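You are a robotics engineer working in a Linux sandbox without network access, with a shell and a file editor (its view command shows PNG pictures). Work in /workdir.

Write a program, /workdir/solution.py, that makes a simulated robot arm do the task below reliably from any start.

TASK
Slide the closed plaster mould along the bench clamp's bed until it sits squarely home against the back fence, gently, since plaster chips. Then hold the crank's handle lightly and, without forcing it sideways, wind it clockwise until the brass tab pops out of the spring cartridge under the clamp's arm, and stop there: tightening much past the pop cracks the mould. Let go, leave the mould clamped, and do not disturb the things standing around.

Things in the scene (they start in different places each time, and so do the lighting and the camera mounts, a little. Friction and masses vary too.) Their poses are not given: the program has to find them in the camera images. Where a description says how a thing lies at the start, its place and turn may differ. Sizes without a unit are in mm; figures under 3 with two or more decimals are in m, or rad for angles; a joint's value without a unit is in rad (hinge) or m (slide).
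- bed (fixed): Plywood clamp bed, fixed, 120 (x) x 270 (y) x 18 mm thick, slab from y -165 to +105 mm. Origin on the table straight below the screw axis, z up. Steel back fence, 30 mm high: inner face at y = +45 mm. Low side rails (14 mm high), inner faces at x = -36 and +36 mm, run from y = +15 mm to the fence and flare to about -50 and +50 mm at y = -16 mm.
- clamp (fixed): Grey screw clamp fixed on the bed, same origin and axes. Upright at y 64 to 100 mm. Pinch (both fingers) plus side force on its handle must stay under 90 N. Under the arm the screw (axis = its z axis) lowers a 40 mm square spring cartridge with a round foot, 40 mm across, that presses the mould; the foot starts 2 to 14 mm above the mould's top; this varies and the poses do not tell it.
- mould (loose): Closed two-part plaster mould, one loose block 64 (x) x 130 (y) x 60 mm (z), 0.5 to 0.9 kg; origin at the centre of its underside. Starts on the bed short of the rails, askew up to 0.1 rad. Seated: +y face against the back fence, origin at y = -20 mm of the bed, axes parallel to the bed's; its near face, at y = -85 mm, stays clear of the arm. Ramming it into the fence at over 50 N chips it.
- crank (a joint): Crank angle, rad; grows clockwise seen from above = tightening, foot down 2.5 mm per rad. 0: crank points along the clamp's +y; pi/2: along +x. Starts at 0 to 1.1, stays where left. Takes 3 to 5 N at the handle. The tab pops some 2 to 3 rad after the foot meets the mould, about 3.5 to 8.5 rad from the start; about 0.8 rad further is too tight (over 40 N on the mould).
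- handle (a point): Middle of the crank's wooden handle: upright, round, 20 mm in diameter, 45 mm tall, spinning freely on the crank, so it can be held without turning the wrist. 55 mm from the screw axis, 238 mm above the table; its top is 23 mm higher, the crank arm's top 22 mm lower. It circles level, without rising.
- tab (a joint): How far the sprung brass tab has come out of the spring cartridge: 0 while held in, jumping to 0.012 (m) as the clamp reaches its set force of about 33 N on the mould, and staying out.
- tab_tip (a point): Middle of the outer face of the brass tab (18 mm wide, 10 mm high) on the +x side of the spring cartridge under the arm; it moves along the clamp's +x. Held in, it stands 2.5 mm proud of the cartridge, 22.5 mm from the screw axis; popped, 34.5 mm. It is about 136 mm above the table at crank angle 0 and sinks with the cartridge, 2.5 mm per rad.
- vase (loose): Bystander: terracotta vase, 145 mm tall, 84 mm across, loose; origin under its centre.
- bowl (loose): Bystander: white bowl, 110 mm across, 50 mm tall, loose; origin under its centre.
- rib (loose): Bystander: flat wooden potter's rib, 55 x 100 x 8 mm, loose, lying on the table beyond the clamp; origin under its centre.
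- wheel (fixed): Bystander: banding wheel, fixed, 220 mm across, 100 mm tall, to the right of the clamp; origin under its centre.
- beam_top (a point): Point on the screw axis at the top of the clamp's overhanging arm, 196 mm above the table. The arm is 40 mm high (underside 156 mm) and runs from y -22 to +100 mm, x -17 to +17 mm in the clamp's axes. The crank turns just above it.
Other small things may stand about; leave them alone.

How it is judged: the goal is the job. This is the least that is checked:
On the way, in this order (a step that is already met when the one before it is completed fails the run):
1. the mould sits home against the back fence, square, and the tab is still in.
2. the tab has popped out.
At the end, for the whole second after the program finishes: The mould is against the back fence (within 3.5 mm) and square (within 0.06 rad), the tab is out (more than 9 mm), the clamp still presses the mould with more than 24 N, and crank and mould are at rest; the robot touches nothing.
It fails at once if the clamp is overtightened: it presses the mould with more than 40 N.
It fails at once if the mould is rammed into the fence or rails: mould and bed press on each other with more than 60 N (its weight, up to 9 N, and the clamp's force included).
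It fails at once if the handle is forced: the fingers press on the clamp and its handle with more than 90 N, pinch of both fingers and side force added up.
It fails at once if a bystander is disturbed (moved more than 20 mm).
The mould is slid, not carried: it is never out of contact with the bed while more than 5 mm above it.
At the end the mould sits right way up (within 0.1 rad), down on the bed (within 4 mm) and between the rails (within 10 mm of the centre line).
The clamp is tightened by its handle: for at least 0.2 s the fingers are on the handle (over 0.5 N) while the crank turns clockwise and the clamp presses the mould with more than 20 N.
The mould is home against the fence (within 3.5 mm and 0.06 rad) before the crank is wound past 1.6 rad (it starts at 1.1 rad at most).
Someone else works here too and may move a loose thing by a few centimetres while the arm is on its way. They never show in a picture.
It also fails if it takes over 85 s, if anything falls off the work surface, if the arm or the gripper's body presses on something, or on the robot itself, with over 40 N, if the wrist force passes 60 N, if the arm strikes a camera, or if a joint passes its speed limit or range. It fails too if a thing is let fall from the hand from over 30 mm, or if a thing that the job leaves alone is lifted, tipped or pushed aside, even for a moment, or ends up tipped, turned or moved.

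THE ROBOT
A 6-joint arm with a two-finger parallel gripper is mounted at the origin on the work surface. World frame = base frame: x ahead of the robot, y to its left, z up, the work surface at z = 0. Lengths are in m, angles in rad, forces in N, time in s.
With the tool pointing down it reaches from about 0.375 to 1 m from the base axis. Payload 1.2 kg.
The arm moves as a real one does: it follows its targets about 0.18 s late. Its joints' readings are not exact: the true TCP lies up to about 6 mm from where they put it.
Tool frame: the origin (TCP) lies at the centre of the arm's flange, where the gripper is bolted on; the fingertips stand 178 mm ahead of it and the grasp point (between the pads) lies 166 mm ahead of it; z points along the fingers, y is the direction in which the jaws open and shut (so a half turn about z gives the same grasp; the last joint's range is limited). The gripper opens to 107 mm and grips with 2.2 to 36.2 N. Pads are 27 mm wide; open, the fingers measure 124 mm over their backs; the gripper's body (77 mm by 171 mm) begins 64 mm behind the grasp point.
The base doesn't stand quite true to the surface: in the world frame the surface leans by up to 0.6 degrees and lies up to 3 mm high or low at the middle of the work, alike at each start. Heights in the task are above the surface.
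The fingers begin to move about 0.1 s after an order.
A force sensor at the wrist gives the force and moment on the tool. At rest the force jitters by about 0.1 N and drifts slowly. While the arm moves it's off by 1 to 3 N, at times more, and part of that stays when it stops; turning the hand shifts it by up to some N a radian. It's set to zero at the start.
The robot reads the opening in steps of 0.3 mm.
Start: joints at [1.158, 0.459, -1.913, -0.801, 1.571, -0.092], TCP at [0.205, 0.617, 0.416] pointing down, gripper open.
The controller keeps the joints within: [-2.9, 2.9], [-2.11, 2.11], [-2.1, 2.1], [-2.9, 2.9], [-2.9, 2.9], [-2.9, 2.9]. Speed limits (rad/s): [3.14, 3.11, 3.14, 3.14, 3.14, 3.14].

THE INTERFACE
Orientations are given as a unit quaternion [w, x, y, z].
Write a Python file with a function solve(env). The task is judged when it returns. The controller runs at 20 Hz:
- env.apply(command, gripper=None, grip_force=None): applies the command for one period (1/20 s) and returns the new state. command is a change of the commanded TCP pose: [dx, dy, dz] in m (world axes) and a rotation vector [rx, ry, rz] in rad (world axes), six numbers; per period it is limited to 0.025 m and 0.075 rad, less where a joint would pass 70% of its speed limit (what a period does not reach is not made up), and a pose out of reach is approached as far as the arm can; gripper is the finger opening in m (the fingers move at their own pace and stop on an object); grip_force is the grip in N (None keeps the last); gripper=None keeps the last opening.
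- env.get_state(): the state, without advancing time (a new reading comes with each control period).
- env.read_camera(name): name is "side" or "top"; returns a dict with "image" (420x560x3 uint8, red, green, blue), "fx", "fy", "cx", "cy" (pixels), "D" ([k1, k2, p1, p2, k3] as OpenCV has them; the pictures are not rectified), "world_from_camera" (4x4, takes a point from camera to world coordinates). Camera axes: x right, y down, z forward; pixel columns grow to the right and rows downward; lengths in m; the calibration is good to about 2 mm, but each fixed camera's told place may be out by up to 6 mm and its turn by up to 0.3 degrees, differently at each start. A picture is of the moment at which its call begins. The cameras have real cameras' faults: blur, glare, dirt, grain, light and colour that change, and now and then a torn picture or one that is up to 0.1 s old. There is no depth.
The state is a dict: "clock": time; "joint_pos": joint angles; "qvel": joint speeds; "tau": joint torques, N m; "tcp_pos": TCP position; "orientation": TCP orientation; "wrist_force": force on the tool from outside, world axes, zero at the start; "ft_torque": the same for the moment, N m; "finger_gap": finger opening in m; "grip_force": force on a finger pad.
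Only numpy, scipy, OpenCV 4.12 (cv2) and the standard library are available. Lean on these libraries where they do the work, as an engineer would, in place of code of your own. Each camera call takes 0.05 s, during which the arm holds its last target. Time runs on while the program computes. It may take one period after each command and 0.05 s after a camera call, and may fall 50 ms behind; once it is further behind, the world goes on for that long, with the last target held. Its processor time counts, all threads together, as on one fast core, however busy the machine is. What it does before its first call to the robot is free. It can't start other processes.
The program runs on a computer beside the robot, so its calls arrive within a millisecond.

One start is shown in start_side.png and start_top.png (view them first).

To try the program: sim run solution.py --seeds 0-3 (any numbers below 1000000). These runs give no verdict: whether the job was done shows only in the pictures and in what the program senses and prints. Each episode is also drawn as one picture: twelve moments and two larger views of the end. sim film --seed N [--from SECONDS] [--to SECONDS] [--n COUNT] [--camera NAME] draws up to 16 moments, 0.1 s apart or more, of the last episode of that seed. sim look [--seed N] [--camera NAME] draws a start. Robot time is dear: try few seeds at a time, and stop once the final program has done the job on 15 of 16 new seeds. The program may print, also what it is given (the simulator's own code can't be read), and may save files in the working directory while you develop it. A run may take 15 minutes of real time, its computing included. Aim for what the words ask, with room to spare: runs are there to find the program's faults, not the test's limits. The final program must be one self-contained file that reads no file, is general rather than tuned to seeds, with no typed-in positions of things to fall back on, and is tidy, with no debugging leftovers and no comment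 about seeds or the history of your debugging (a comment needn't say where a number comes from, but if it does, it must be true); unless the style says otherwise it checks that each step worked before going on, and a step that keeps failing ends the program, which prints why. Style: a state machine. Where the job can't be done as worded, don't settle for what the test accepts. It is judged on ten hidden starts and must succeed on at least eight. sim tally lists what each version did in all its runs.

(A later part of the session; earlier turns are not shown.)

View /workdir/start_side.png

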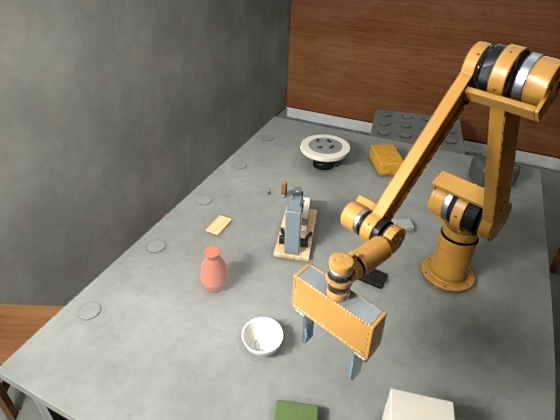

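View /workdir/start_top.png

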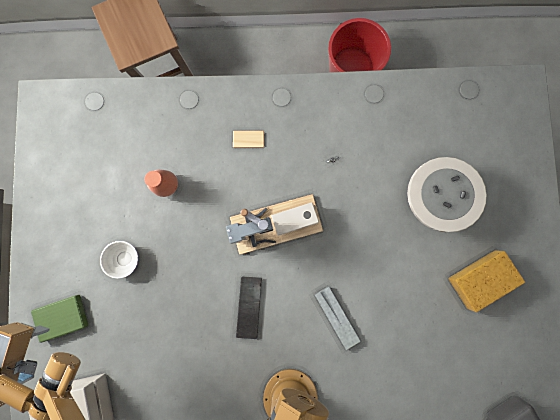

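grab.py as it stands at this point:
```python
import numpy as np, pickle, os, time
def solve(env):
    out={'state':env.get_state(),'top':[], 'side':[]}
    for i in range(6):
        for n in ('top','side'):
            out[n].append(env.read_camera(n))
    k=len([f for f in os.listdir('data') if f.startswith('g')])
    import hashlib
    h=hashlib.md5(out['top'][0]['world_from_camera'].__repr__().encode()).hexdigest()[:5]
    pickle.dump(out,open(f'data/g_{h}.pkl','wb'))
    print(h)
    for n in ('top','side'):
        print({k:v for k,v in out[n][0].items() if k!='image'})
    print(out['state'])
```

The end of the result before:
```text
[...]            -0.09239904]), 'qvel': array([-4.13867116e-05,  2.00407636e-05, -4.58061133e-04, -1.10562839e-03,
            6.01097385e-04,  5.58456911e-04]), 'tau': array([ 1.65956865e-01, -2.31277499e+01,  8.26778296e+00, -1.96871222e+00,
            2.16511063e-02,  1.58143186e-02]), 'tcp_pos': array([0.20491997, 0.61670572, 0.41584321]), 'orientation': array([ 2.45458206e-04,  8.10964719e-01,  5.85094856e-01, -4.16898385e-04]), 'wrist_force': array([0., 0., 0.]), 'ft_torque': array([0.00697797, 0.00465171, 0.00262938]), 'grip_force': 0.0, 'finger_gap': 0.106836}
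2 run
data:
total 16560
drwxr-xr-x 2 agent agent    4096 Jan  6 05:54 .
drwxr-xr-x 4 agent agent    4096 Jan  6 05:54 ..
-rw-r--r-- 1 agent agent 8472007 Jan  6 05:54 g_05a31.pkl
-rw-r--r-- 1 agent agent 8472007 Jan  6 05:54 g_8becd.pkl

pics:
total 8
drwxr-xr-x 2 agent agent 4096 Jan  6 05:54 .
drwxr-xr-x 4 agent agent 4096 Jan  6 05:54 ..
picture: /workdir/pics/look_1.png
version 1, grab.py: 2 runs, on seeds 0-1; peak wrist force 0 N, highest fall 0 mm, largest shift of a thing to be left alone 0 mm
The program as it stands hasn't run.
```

```bash
cd /workdir; sim run grab.py --seeds 2-11 | grep -A2 printed | grep -v -e printed -e fx -e '--'; cat > v.py <<'E'
import pickle,glob,cv2,numpy as np,os
fs=sorted(glob.glob('data/g_*.pkl'),key=os.path.getmtime)
for cam,(x0,y0,w,h) in (('top',(195,145,170,150)),('side',(215,150,170,150))):
    T=[]
    for f in fs:
        d=pickle.load(open(f,'rb'))
        im=d[cam][0]['image'][:,:,::-1]
        T.append(cv2.resize(im[y0:y0+h,x0:x0+w],None,fx=3,fy=3,interpolation=cv2.INTER_CUBIC))
    cv2.imwrite(f'v_{cam}.png',np.vstack([np.hstack(T[i:i+4]) for i in range(0,12,4)]))
T=[pickle.load(open(f,'rb'))['top'][0]['image'][:,:,::-1] for f in fs]
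cv2.imwrite(f'v_all.png',np.vstack([np.hstack(T[i:i+4]) for i in range(0,12,4)]))
E
python3 v.py
```

View /workdir/v_top.png

View /workdir/v_side.png

View /workdir/v_all.png

```text
    4d313
    a390e
    bd12b
    a4186
    5415b
    d6b1c
    8f74e
    8cf2f
    b6f69
    59bdb
```

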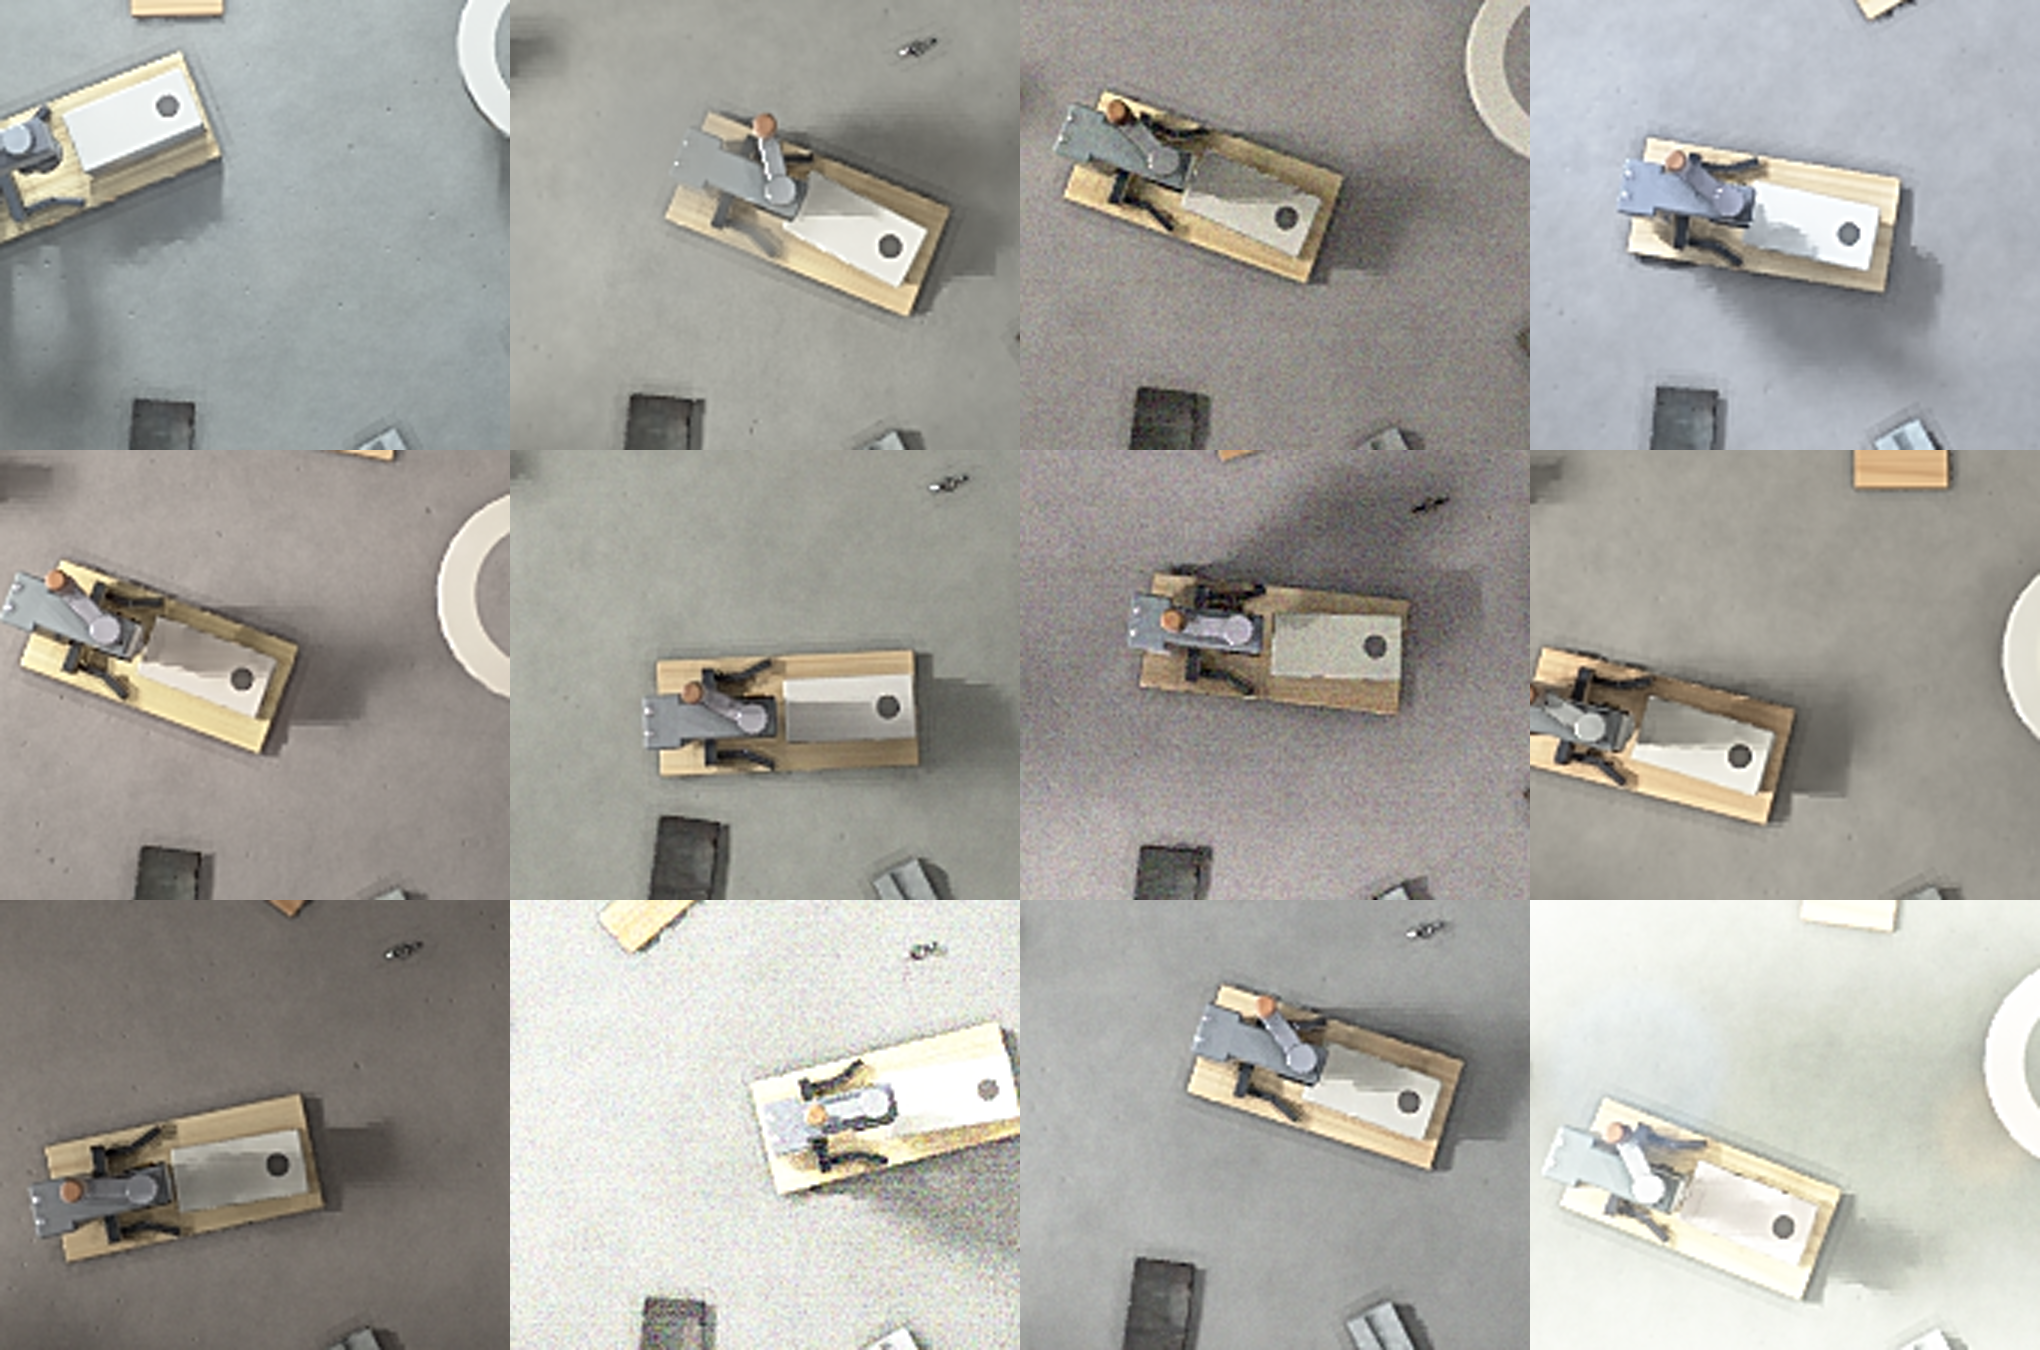

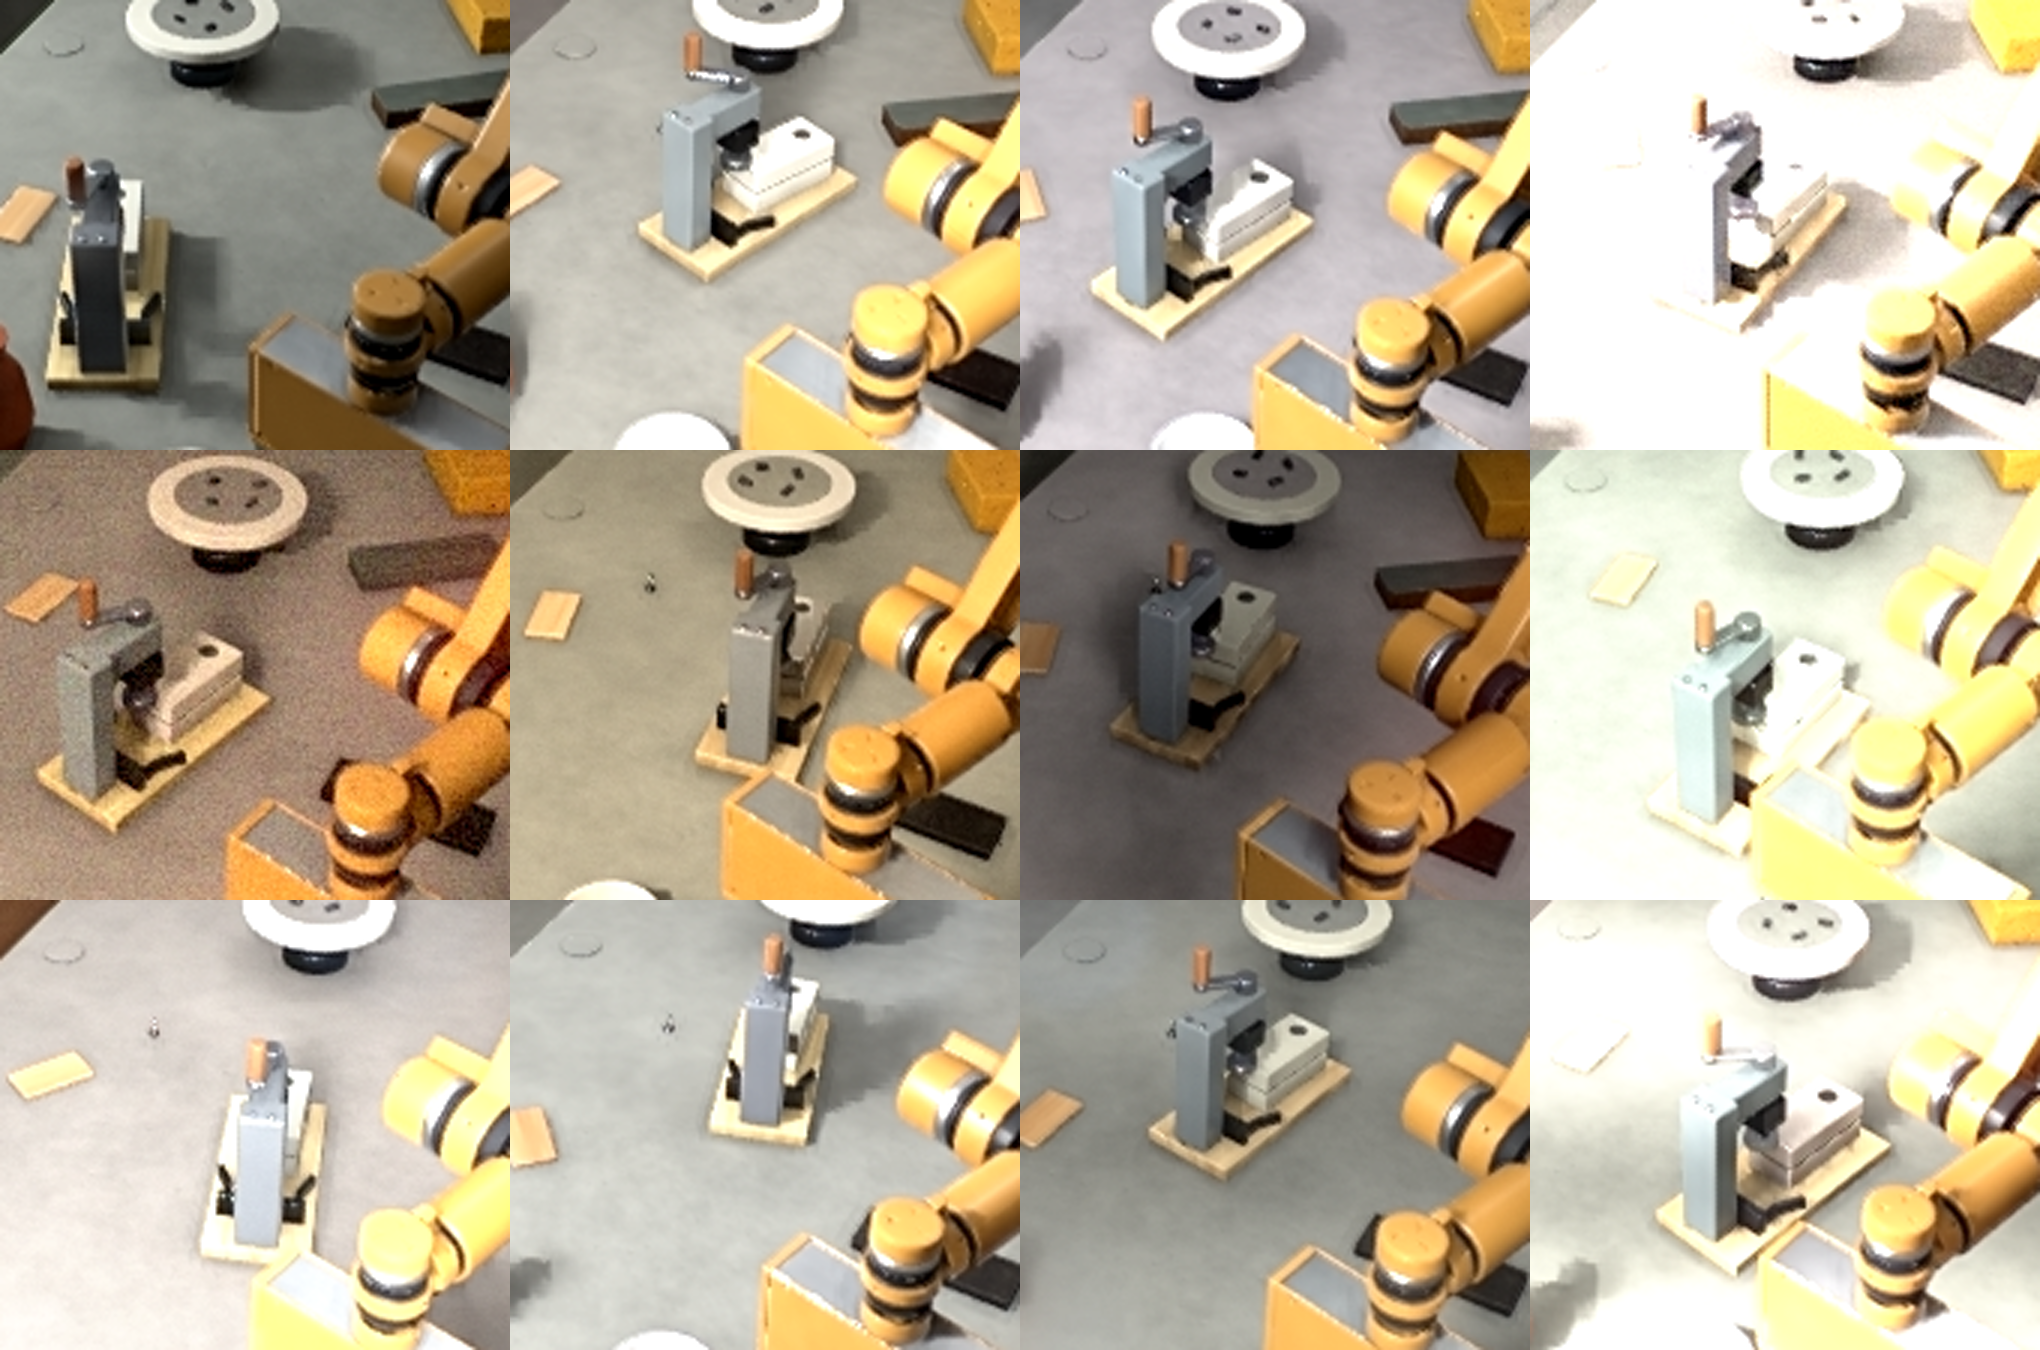

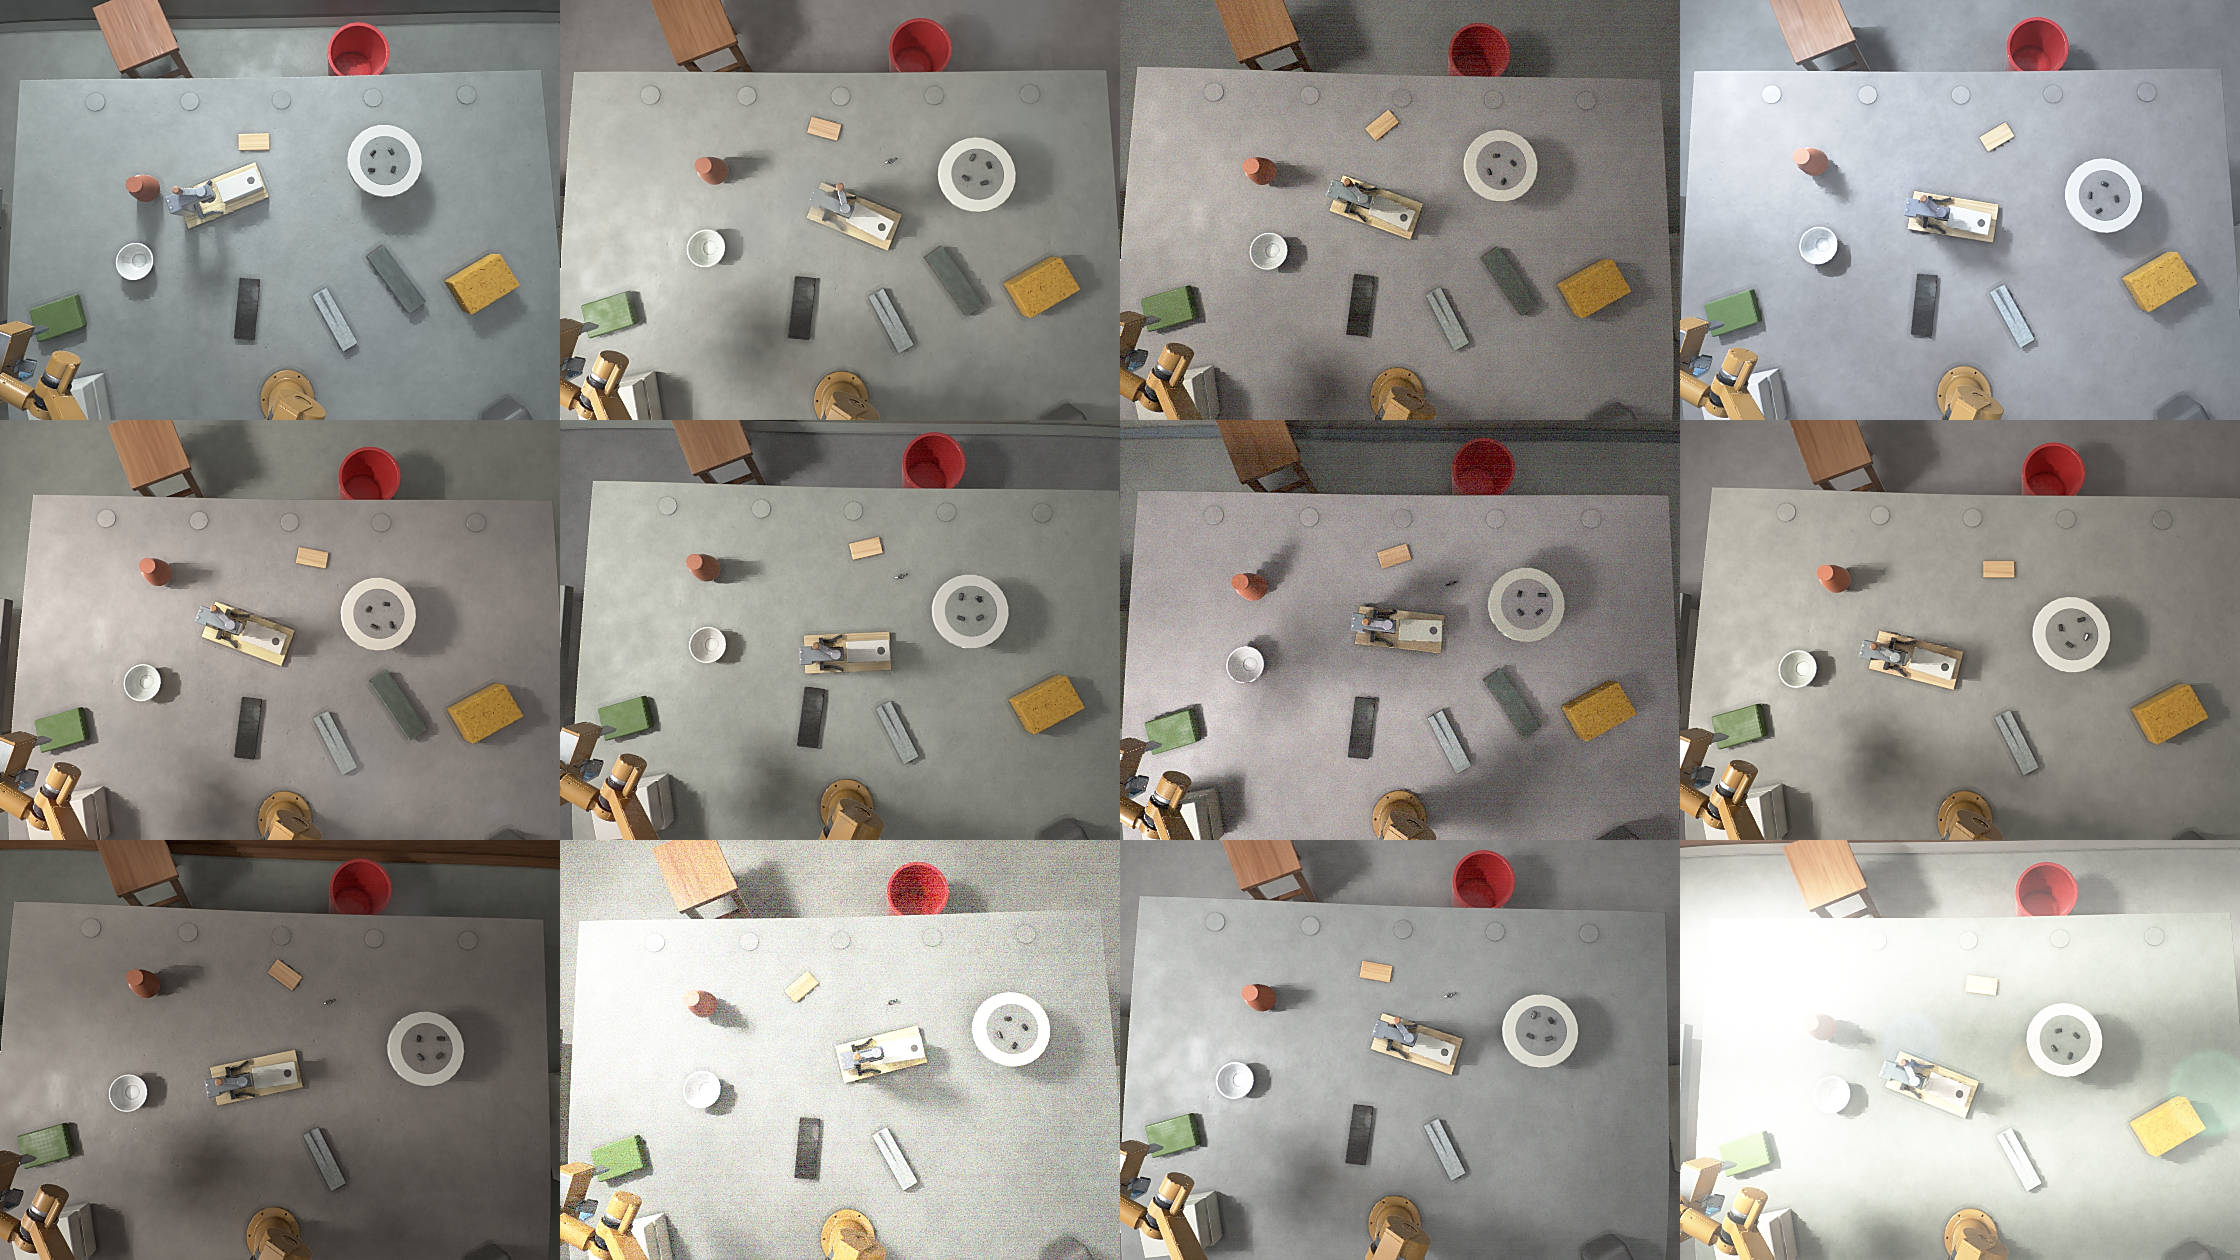

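```bash
cd /workdir; ls pics; sim look --seed 2 --camera foo; cat > v2.py <<'E'
import pickle,glob,cv2,numpy as np,os
fs=sorted(glob.glob('data/g_*.pkl'),key=os.path.getmtime)
T=[]
for i,(x,y) in ((5,(235,195)),(8,(198,200)),(1,(240,175)),(10,(245,165))):
    d=pickle.load(open(fs[i],'rb'))
    im=np.mean([f['image'][:,:,::-1] for f in d['top']],0).astype(np.uint8)
    T.append(cv2.resize(im[y:y+75,x:x+110],None,fx=8,fy=8,interpolation=cv2.INTER_CUBIC))
cv2.imwrite('v.png',np.vstack([np.hstack(T[:2]),np.hstack(T[2:])]))
for f in fs:
    d=pickle.load(open(f,'rb'))
    a=np.array([q['image'] for q in d['top']]).astype(float)
    print(a.mean((1,2,3)).round(1), np.abs(a-np.median(a,0)).mean((1,2,3)).round(1), d['top'][0]['world_from_camera'][:3,3].round(3))
E
python3 v2.py
```

View /workdir/v.png

```text
look_1.png
[140.9 140.9 140.9 140.9 140.9 140.9] [0.4 0.4 0.4 0.4 0.4 0.4] [4.540e-01 1.000e-03 1.339e+00]
[139.3 139.3 139.3 139.3 139.3 139.3] [0.2 0.2 0.2 0.2 0.2 0.2] [ 0.473 -0.01   1.317]
[122.1 122.5 121.8 121.1 121.2 121.9] [4.8 4.9 5.  5.  4.9 4.8] [0.466 0.017 1.346]
[169.4 169.4 169.4 169.4 169.4 169.4] [0.1 0.2 0.1 0.1 0.1 0.1] [0.466 0.012 1.329]
[134.2 134.4 133.2 132.  132.4 133.8] [2.9 3.8 4.5 4.7 3.8 2.8] [ 0.457 -0.012  1.34 ]
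[131.7 131.7 131.8 131.9 131.8 131.7] [1.3 1.3 1.3 1.3 1.3 1.3] [4.800e-01 1.000e-03 1.345e+00]
[127.8 127.5 128.3 129.1 129.1 128. ] [5.6 5.8 5.9 6.1 5.8 5.6] [ 0.493 -0.014  1.331]
[133.8 133.6 133.6 133.8 133.9 133.8] [0.4 0.6 0.7 0.6 0.6 0.4] [ 0.454 -0.008  1.322]
[94.4 92.9 92.3 93.3 94.8 94.8] [3.2 4.1 5.  4.9 4.2 3.2] [0.486 0.009 1.335]
[203.2 203.6 203.4 203.3 203.4 203.5] [7.6 7.6 7.6 7.7 7.6 7.6] [0.466 0.    1.343]
[144.7 144.7 144.7 144.7 144.7 144.7] [1.5 1.4 1.4 1.5 1.5 1.4] [ 0.492 -0.007  1.348]
[211.7 214.9 221.1 222.4 217.1 212.1] [11.  12.6 16.  16.3 12.7 10.8] [ 0.462 -0.007  1.349]
refused: cameras: side, top
```

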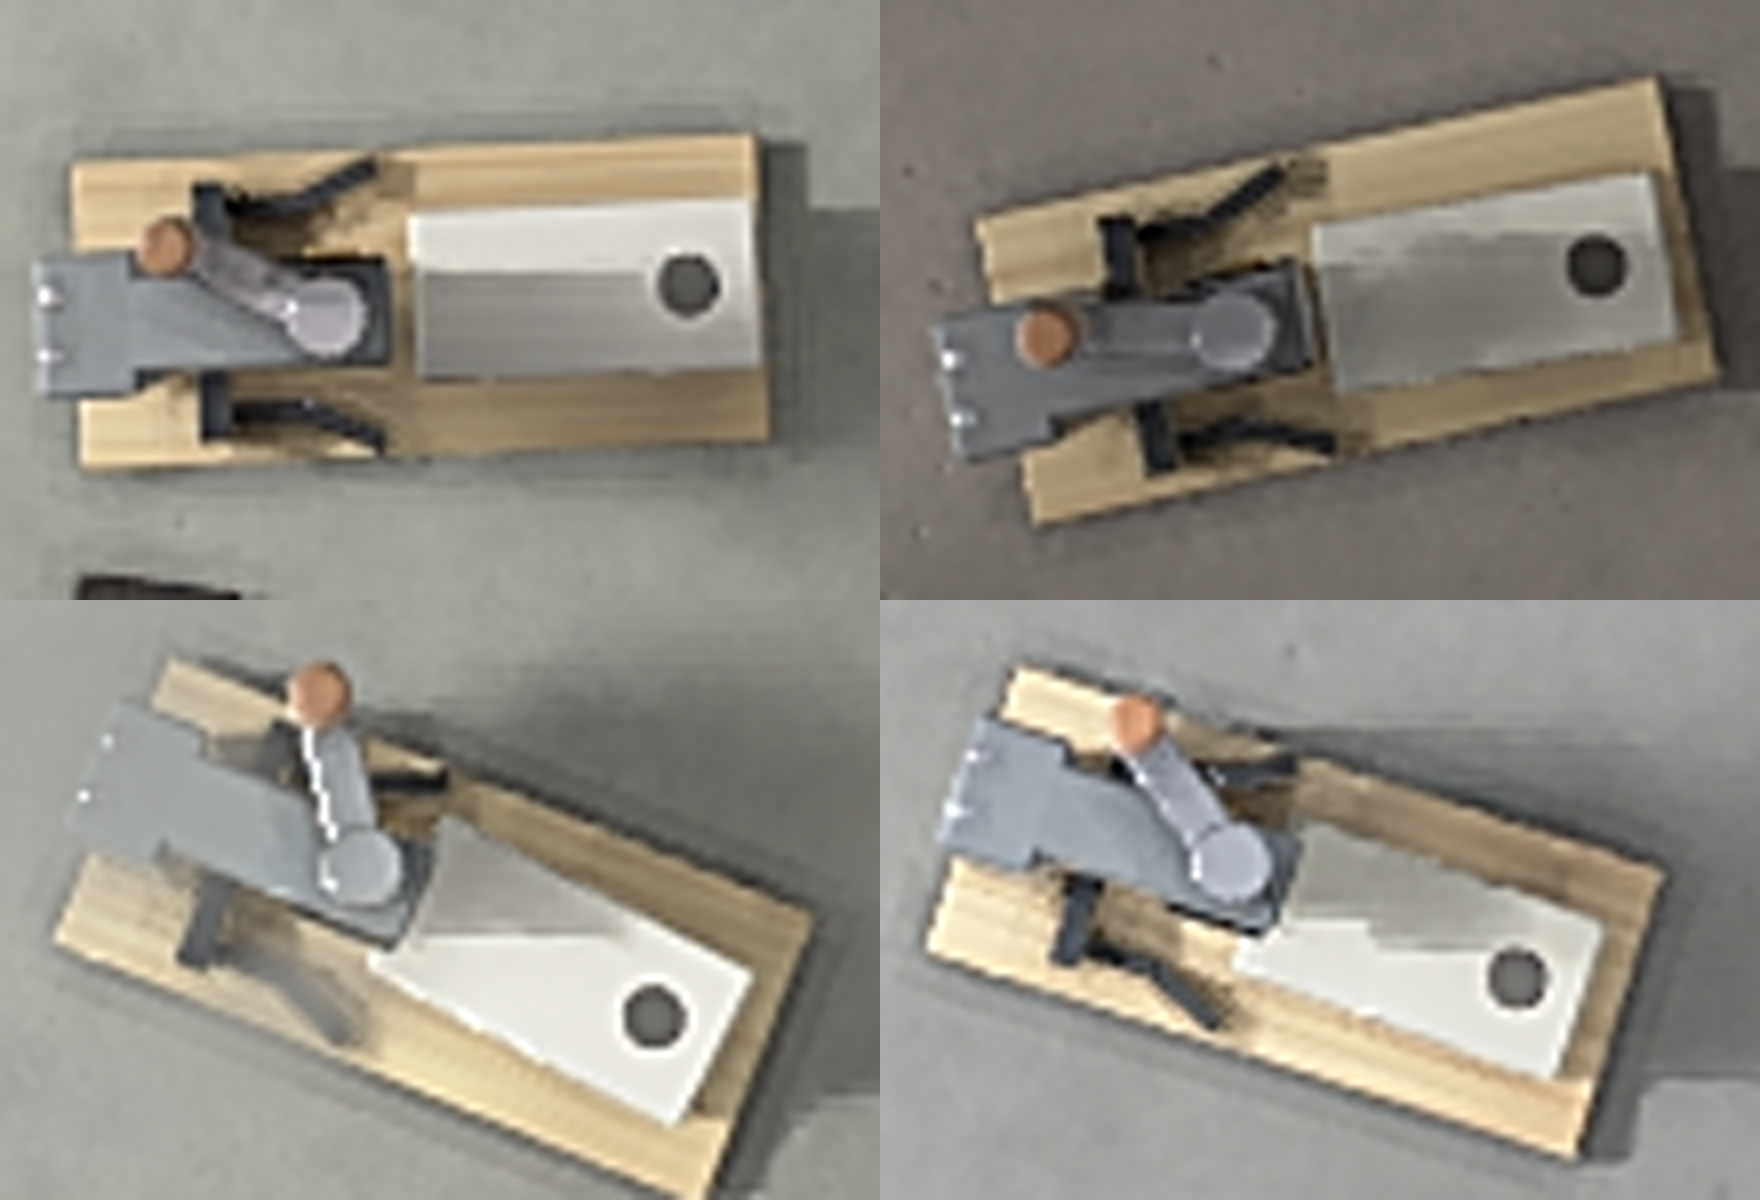

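```bash
cd /workdir; cat > vis.py <<'E'
import cv2
import numpy as np
from scipy.optimize import minimize

cv2.setNumThreads(1)

# ---------------------------------------------------------------- geometry (m), in the bed's axes
BED_HALF_X, BED_NEAR_Y, BED_FAR_Y, BED_TOP = 0.060, -0.165, 0.105, 0.018
FENCE_Y, FENCE_TOP, RAIL_TOP = 0.045, 0.048, 0.032
MOULD_HALF_X, MOULD_HALF_Y, MOULD_TOP = 0.032, 0.065, 0.078
SEATED_Y = FENCE_Y - MOULD_HALF_Y
HOLE_Y, HOLE_RADIUS = -0.042, 0.011       # the dark pour hole, in the mould's axes
BEAM_TOP = 0.196
CRANK_RADIUS, HANDLE_RADIUS, HANDLE_TOP = 0.055, 0.010, 0.261


def rot2(angle):
    c, s = np.cos(angle), np.sin(angle)
    return np.array([[c, -s], [s, c]])


def place(pose, points):
    """Points (..., 3) of a frame with planar pose (x, y, yaw), in that frame's parent."""
    out = np.array(points, float)
    out[..., :2] = out[..., :2] @ rot2(pose[2]).T + pose[:2]
    return out


def handle_xy(crank):
    return CRANK_RADIUS * np.array([np.sin(crank), np.cos(crank)])


def grid(xs, ys, z):
    x, y = np.meshgrid(xs, ys, indexing="ij")
    return np.stack([x, y, np.full_like(x, z)], -1)


class Picture:
    """The median of a few frames of one camera, to be sampled at world points."""

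    def __init__(self, frames):
        self.cal = frames[0]
        self.image = np.median([f["image"] for f in frames], axis=0).astype(np.float32)
        self.pose = np.asarray(self.cal["world_from_camera"])

    def pixels(self, points):
        cal = self.cal
        p = (points - self.pose[:3, 3]) @ self.pose[:3, :3]
        x, y = p[..., 0] / p[..., 2], p[..., 1] / p[..., 2]
        k1, k2, p1, p2, k3 = cal["D"]
        r2 = x * x + y * y
        radial = 1 + r2 * (k1 + r2 * (k2 + r2 * k3))
        u = x * radial + 2 * p1 * x * y + p2 * (r2 + 2 * x * x)
        v = y * radial + 2 * p2 * x * y + p1 * (r2 + 2 * y * y)
        return cal["fx"] * u + cal["cx"], cal["fy"] * v + cal["cy"]

    def sample(self, points):
        """Colours (rows, columns, 3) at world points (rows, columns, 3)."""
        u, v = self.pixels(points)
        return cv2.remap(self.image, u.astype(np.float32), v.astype(np.float32),
                         cv2.INTER_LINEAR, borderMode=cv2.BORDER_REPLICATE)


def lightness(rgb):
    return np.log(rgb.mean(-1) + 20)


def yellowness(rgb):
    return np.log((rgb[..., 0] + rgb[..., 1]) / 2 + 20) - np.log(rgb[..., 2] + 20)


def redness(rgb):
    return np.log(rgb[..., 0] + 20) - np.log(rgb[..., 1] + 20)


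def edge(start, end, z, offset=0.003):
    """Pairs of points (2, n, 3) to the left and to the right of a level line."""
    start, end = np.array(start), np.array(end)
    length = np.linalg.norm(end - start)
    line = np.linspace(start, end, int(length / 0.003) + 2)
    left = rot2(np.pi / 2) @ (end - start) / length * offset
    pairs = np.stack([line + left, line - left])
    return np.concatenate([pairs, np.full(pairs.shape[:2] + (1,), z)], -1)


def ring(centre, radius, z, offset=0.003):
    """Pairs of points (2, n, 3) inside and outside a level circle."""
    a = np.linspace(0, 2 * np.pi, 24, endpoint=False)
    unit = np.stack([np.cos(a), np.sin(a)], -1)
    pairs = np.stack([unit * (radius - offset), unit * (radius + offset)]) + centre
    return np.concatenate([pairs, np.full(pairs.shape[:2] + (1,), z)], -1)


def step(feature, picture, points):
    """Mean step of a feature across pairs of world points, softened against outliers."""
    values = feature(picture.sample(points))
    return np.tanh((values[0] - values[1]) / 0.4).mean()


def maximise(score, start, scale):
    simplex = np.vstack([np.zeros(len(start)), np.eye(len(start))])
    fit = minimize(lambda d: -score(start + d * scale), simplex[0], method="Nelder-Mead",
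                   options=dict(initial_simplex=simplex, xatol=0.03, fatol=1e-3, maxfev=200))
    return start + fit.x * scale, -fit.fun


def bed_candidates(picture):
    """Rough poses of the bed: where the table shows its pattern of plywood and dark steel."""
    cell = 0.005
    xs, ys = np.arange(0.15, 1.1, cell), np.arange(-0.7, 0.7, cell)
    rgb = cv2.GaussianBlur(picture.sample(grid(xs, ys, BED_TOP)), (0, 0), 0.7)
    wood = yellowness(rgb)
    wood = np.clip(wood - cv2.blur(wood, (61, 61)), -0.05, 0.3)
    span = np.arange(-34, 35) * cell
    offsets = grid(span, span, 0)[..., :2]
    middle = (BED_NEAR_Y + BED_FAR_Y) / 2
    found = []
    for yaw in np.arange(0, np.pi, np.pi / 36):
        x, y = np.moveaxis(np.abs(offsets @ rot2(yaw)), -1, 0)
        slab = (x < BED_HALF_X) & (y < BED_FAR_Y - middle)
        bare = slab & (x > MOULD_HALF_X)
        around = ~slab & (x < BED_HALF_X + 0.02) & (y < BED_FAR_Y - middle + 0.02)
        covered = (x < 0.02) & (y < 0.12)
        kernel = bare / bare.sum() - 0.7 * around / around.sum() - 0.3 * covered / covered.sum()
        match = cv2.filter2D(wood, -1, kernel.astype(np.float32))
        _, best, _, (j, i) = cv2.minMaxLoc(match)
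        found.append((best, xs[i], ys[j], yaw))
    found.sort(reverse=True)
    return [np.append(np.array([x, y]) - rot2(a) @ [0, middle], a)
            for _, x, y, yaw in found[:2] for a in (yaw, yaw - np.pi)]


def find_bed(picture):
    """Pose of the bed, and how well the slab's outline and the rails fit there."""
    w, near, far = BED_HALF_X, BED_NEAR_Y, BED_FAR_Y
    rails = np.concatenate(
        [edge((s * 0.040, 0.043), (s * 0.040, 0.016), RAIL_TOP, 0) for s in (1, -1)]
        + [edge((s * 0.041, 0.013), (s * 0.052, -0.012), RAIL_TOP, 0) for s in (1, -1)], 1)[:1]
    sideways = np.array([0.008, 0, 0])
    rails = np.concatenate([np.concatenate([rails + sideways, rails - sideways], 1),
                            np.concatenate([rails, rails], 1)])

    def fit(start):
        eye = rot2(-start[2]) @ (picture.pose[:2, 3] - start[:2])

        def level(side_in_view):
            return 0.0 if side_in_view else BED_TOP

        outline = np.concatenate([
            edge((w, near), (w, far), level(eye[0] > w)),
            edge((-w, far), (-w, near), level(eye[0] < -w)),
            edge((w, far), (0.028, far), level(eye[1] > far)),
            edge((-0.028, far), (-w, far), level(eye[1] > far)),
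            edge((-w, near), (-0.03, near), level(eye[1] < near)),
            edge((0.03, near), (w, near), level(eye[1] < near))], 1)

        def parts(pose):
            return (step(yellowness, picture, place(pose, outline)),
                    step(lightness, picture, place(pose, rails)))

        pose, score = maximise(lambda p: np.dot(parts(p), (1, 0.3)), start,
                               np.array([0.003, 0.004, 0.03]))
        return score, pose, parts(pose)

    _, pose, quality = max((fit(c) for c in bed_candidates(picture)), key=lambda f: f[0])
    return pose, quality


def find_mould(picture, bed):
    """Pose of the mould in the bed's axes, and how well its outline and pour hole fit there."""
    w, h = MOULD_HALF_X, MOULD_HALF_Y
    hole = ring((0, HOLE_Y), HOLE_RADIUS, MOULD_TOP)[::-1]
    outline = np.concatenate([edge((w, -h), (w, 0.04), MOULD_TOP),
                              edge((-w, 0.04), (-w, -h), MOULD_TOP)], 1)[::-1]

    def parts(pose):
        return (step(yellowness, picture, place(bed, place(pose, outline))),
                step(lightness, picture, place(bed, place(pose, hole))))

    xs, ys = np.arange(-0.075, 0.075, 0.002), np.arange(-0.21, -0.025, 0.002)
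    light = lightness(picture.sample(place(bed, grid(xs, ys, MOULD_TOP))))
    span = np.arange(-10, 11) * 0.002
    radius = np.linalg.norm(grid(span, span, 0), axis=-1)
    spot = (radius > HOLE_RADIUS).astype(np.float32)
    match = cv2.matchTemplate(light, spot, cv2.TM_CCOEFF_NORMED)
    _, _, _, (j, i) = cv2.minMaxLoc(match)
    centre = np.array([xs[i + 10], ys[j + 10]])
    starts = [np.append(centre - rot2(a) @ [0, HOLE_Y], a) for a in np.arange(-0.6, 0.61, 0.04)]
    pose, _ = maximise(lambda p: sum(parts(p)), max(starts, key=lambda p: parts(p)[0]),
                       np.array([0.002, 0.002, 0.03]))
    return pose, parts(pose)


def find_crank(picture, bed, angles):
    """The angle, out of those given, at which the handle's top shows; and how clearly."""
    cap = ring((0, 0), 0.005, HANDLE_TOP - 0.004, 0.002).reshape(-1, 3)
    discs = np.stack([cap + np.append(handle_xy(a), 0) for a in angles])
    red = redness(picture.sample(place(bed, discs))).mean(1)
    weight = np.maximum(red - (red.max() + np.median(red)) / 2, 0)
    weight[np.abs(angles - angles[red.argmax()]) > 0.3] = 0
    return np.average(angles, weights=weight), red.max() - np.median(red)
E
cat > t1.py <<'E'
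import pickle,glob,os,time
from vis import *
fs=sorted(glob.glob('data/g_*.pkl'),key=os.path.getmtime)
T=[];A={z:[] for z in (0.032,0.048,0.196,0.078)}
for f in fs:
    d=pickle.load(open(f,'rb'))
    t=time.time();P=Picture(d['top'][:5]);t1=time.time()
    bed,q=find_bed(P);t2=time.time(); m,mq=find_mould(P,bed); c,cq=find_crank(P,bed,np.arange(-.5,1.7,.01))
    print(bed.round(3),np.round(q,2),m.round(3),np.round(mq,2),round(c,2),round(cq,2),np.round([t1-t,t2-t1,time.time()-t2],2))
    im=cv2.resize(P.image[:,:,::-1].astype(np.uint8),None,fx=5,fy=5,interpolation=cv2.INTER_CUBIC)
    def dr(p,col):
        u,v=P.pixels(place(bed,p)); cv2.polylines(im,[np.stack([u*5+2,v*5+2],-1).round().astype(np.int32)],True,col,1)
    dr([[.06,.105,.018],[-.06,.105,.018],[-.06,-.165,.018],[.06,-.165,.018]],(0,0,255))
    dr(place(m,[[.032,.065,.078],[-.032,.065,.078],[-.032,-.065,.078],[.032,-.065,.078]]),(255,0,0))
    dr(place(m,ring((0,HOLE_Y),.011,.078,0)[0]),(255,0,0))
    dr(ring(handle_xy(c),.01,.257,0)[0],(0,255,0));dr(ring((0,0),.013,.22,0)[0],(0,255,0))
    dr([[.017,.1,.196],[-.017,.1,.196],[-.017,-.022,.196],[.017,-.022,.196]],(0,255,255))
    u,v=P.pixels(place(bed,[0,-.03,.05]));u=int(u*5);v=int(v*5)
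    T.append(im[v-200:v+200,u-280:u+280])
    for z in A: A[z].append(P.sample(place(bed,grid(np.arange(.08,-.08,-.0005),np.arange(.12,-.18,-.0005),z))) if z!=.078 else P.sample(place(bed,place(m,grid(np.arange(.08,-.08,-.0005),np.arange(.15,-.15,-.0005),z)))))
cv2.imwrite('v.png',np.vstack([np.hstack(T[i:i+3]) for i in range(0,12,3)]))
R=[]
for z in A:
    a=cv2.resize(np.mean(A[z],0)[:,:,::-1].astype(np.uint8),None,fx=1.5,fy=1.5)
    a[::30,::3]=(0,0,255);a[::3,::30]=(0,0,255);R.append(a)
cv2.imwrite('v2.png',np.vstack([np.hstack(R[:2]),np.hstack(R[2:])]))
E
python3 t1.py
```

View /workdir/v.png

View /workdir/v2.png

```text
[ 0.311 -0.579 -2.637] [0.52 0.01] [ 0.053 -0.109 -0.471] [0.15 0.04] -0.34 0.0 [0.07 0.29 0.06]
[ 0.361 -0.662 -2.637] [ 0.5  -0.07] [ 0.06  -0.08  -0.324] [0.11 0.37] -0.38 0.0 [0.05 0.28 0.04]
[ 0.574  0.104 -0.329] [0.37 0.9 ] [-0.003 -0.08  -0.072] [0.44 0.97] 0.44 0.22 [0.07 0.3  0.04]
[ 0.356 -0.662 -2.636] [ 0.5  -0.08] [ 0.014 -0.14   0.04 ] [0.03 0.22] -0.37 0.01 [0.05 0.25 0.03]
[ 0.557  0.157 -0.34 ] [0.36 0.76] [ 0.004 -0.081  0.001] [0.45 0.95] 0.46 0.21 [0.04 0.27 0.04]
[0.458 0.034 0.071] [0.38 0.79] [ 0.003 -0.088 -0.01 ] [0.46 0.96] 0.46 0.16 [0.05 0.25 0.04]
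[ 0.562  0.033 -0.107] [0.38 0.77] [ 0.001 -0.089  0.08 ] [0.4  0.95] -0.06 0.22 [0.05 0.24 0.03]
[ 0.464  0.19  -0.22 ] [0.37 0.77] [ 0.004 -0.082 -0.042] [0.51 0.98] 0.25 0.14 [0.05 0.25 0.04]
[0.455 0.09  0.232] [0.32 0.91] [-0.005 -0.082 -0.049] [0.44 0.98] 0.2 0.16 [0.04 0.22 0.03]
[0.201 0.668 3.064] [0.05 0.14] [ 0.01  -0.125  0.124] [0.26 0.02] 1.51 0.21 [0.05 0.24 0.04]
[ 0.556 -0.022 -0.288] [0.33 0.6 ] [-0.002 -0.075 -0.017] [0.43 0.94] 0.61 0.26 [0.05 0.24 0.03]
[ 0.283 -0.539  0.501] [ 0.39 -0.03] [ 0.055 -0.112 -0.467] [0.03 0.23] 1.48 0.03 [0.04 0.26 0.04]
Traceback (most recent call last):
  File "/workdir/t1.py", line 21, in <module>
    cv2.imwrite('v.png',np.vstack([np.hstack(T[i:i+3]) for i in range(0,12,3)]))
                        ~~~~~~~~~^^^^^^^^^^^^^^^^^^^^^^^^^^^^^^^^^^^^^^^^^^^^^^
ValueError: all the input array dimensions except for the concatenation axis must match exactly, but along dimension 1, the array at index 0 has size 1680 and the array at index 3 has size 1120
```

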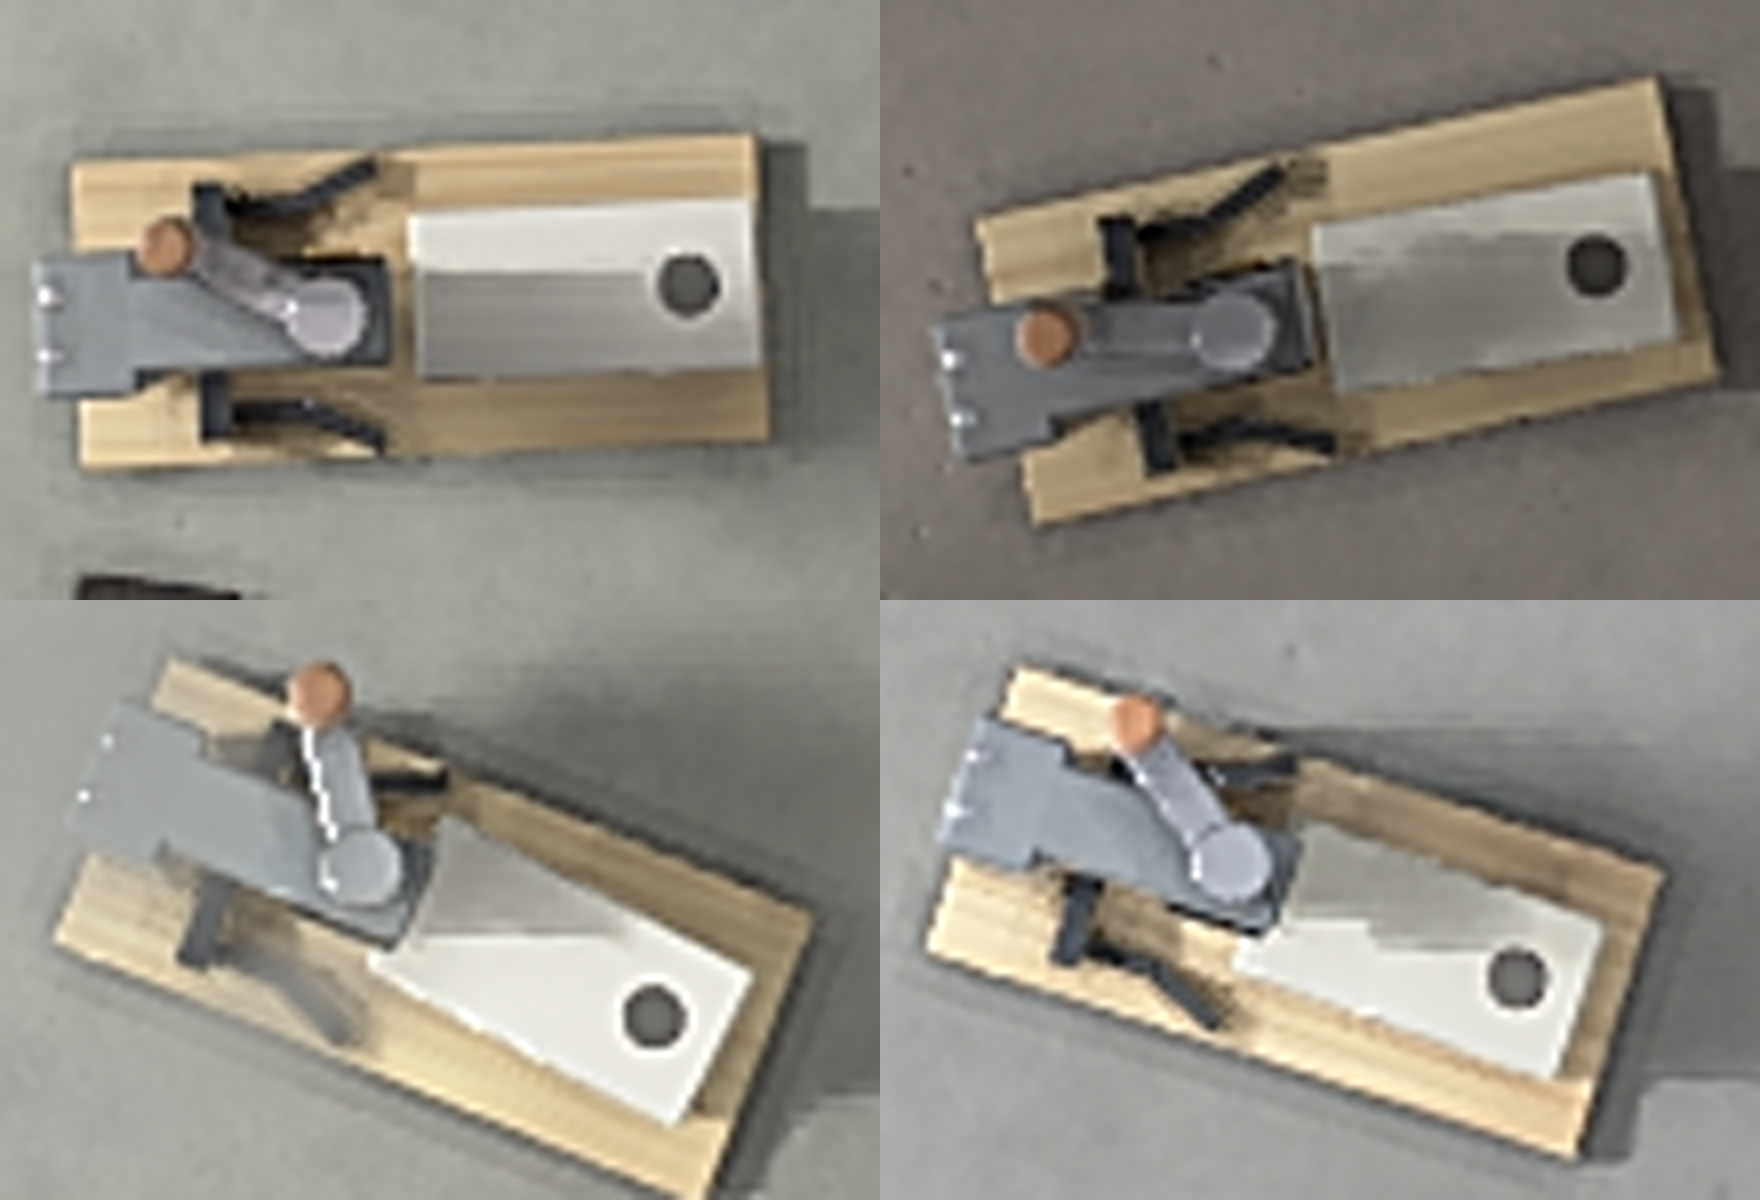

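```text
The path /workdir/v2.png does not exist. Please provide a valid path.
```

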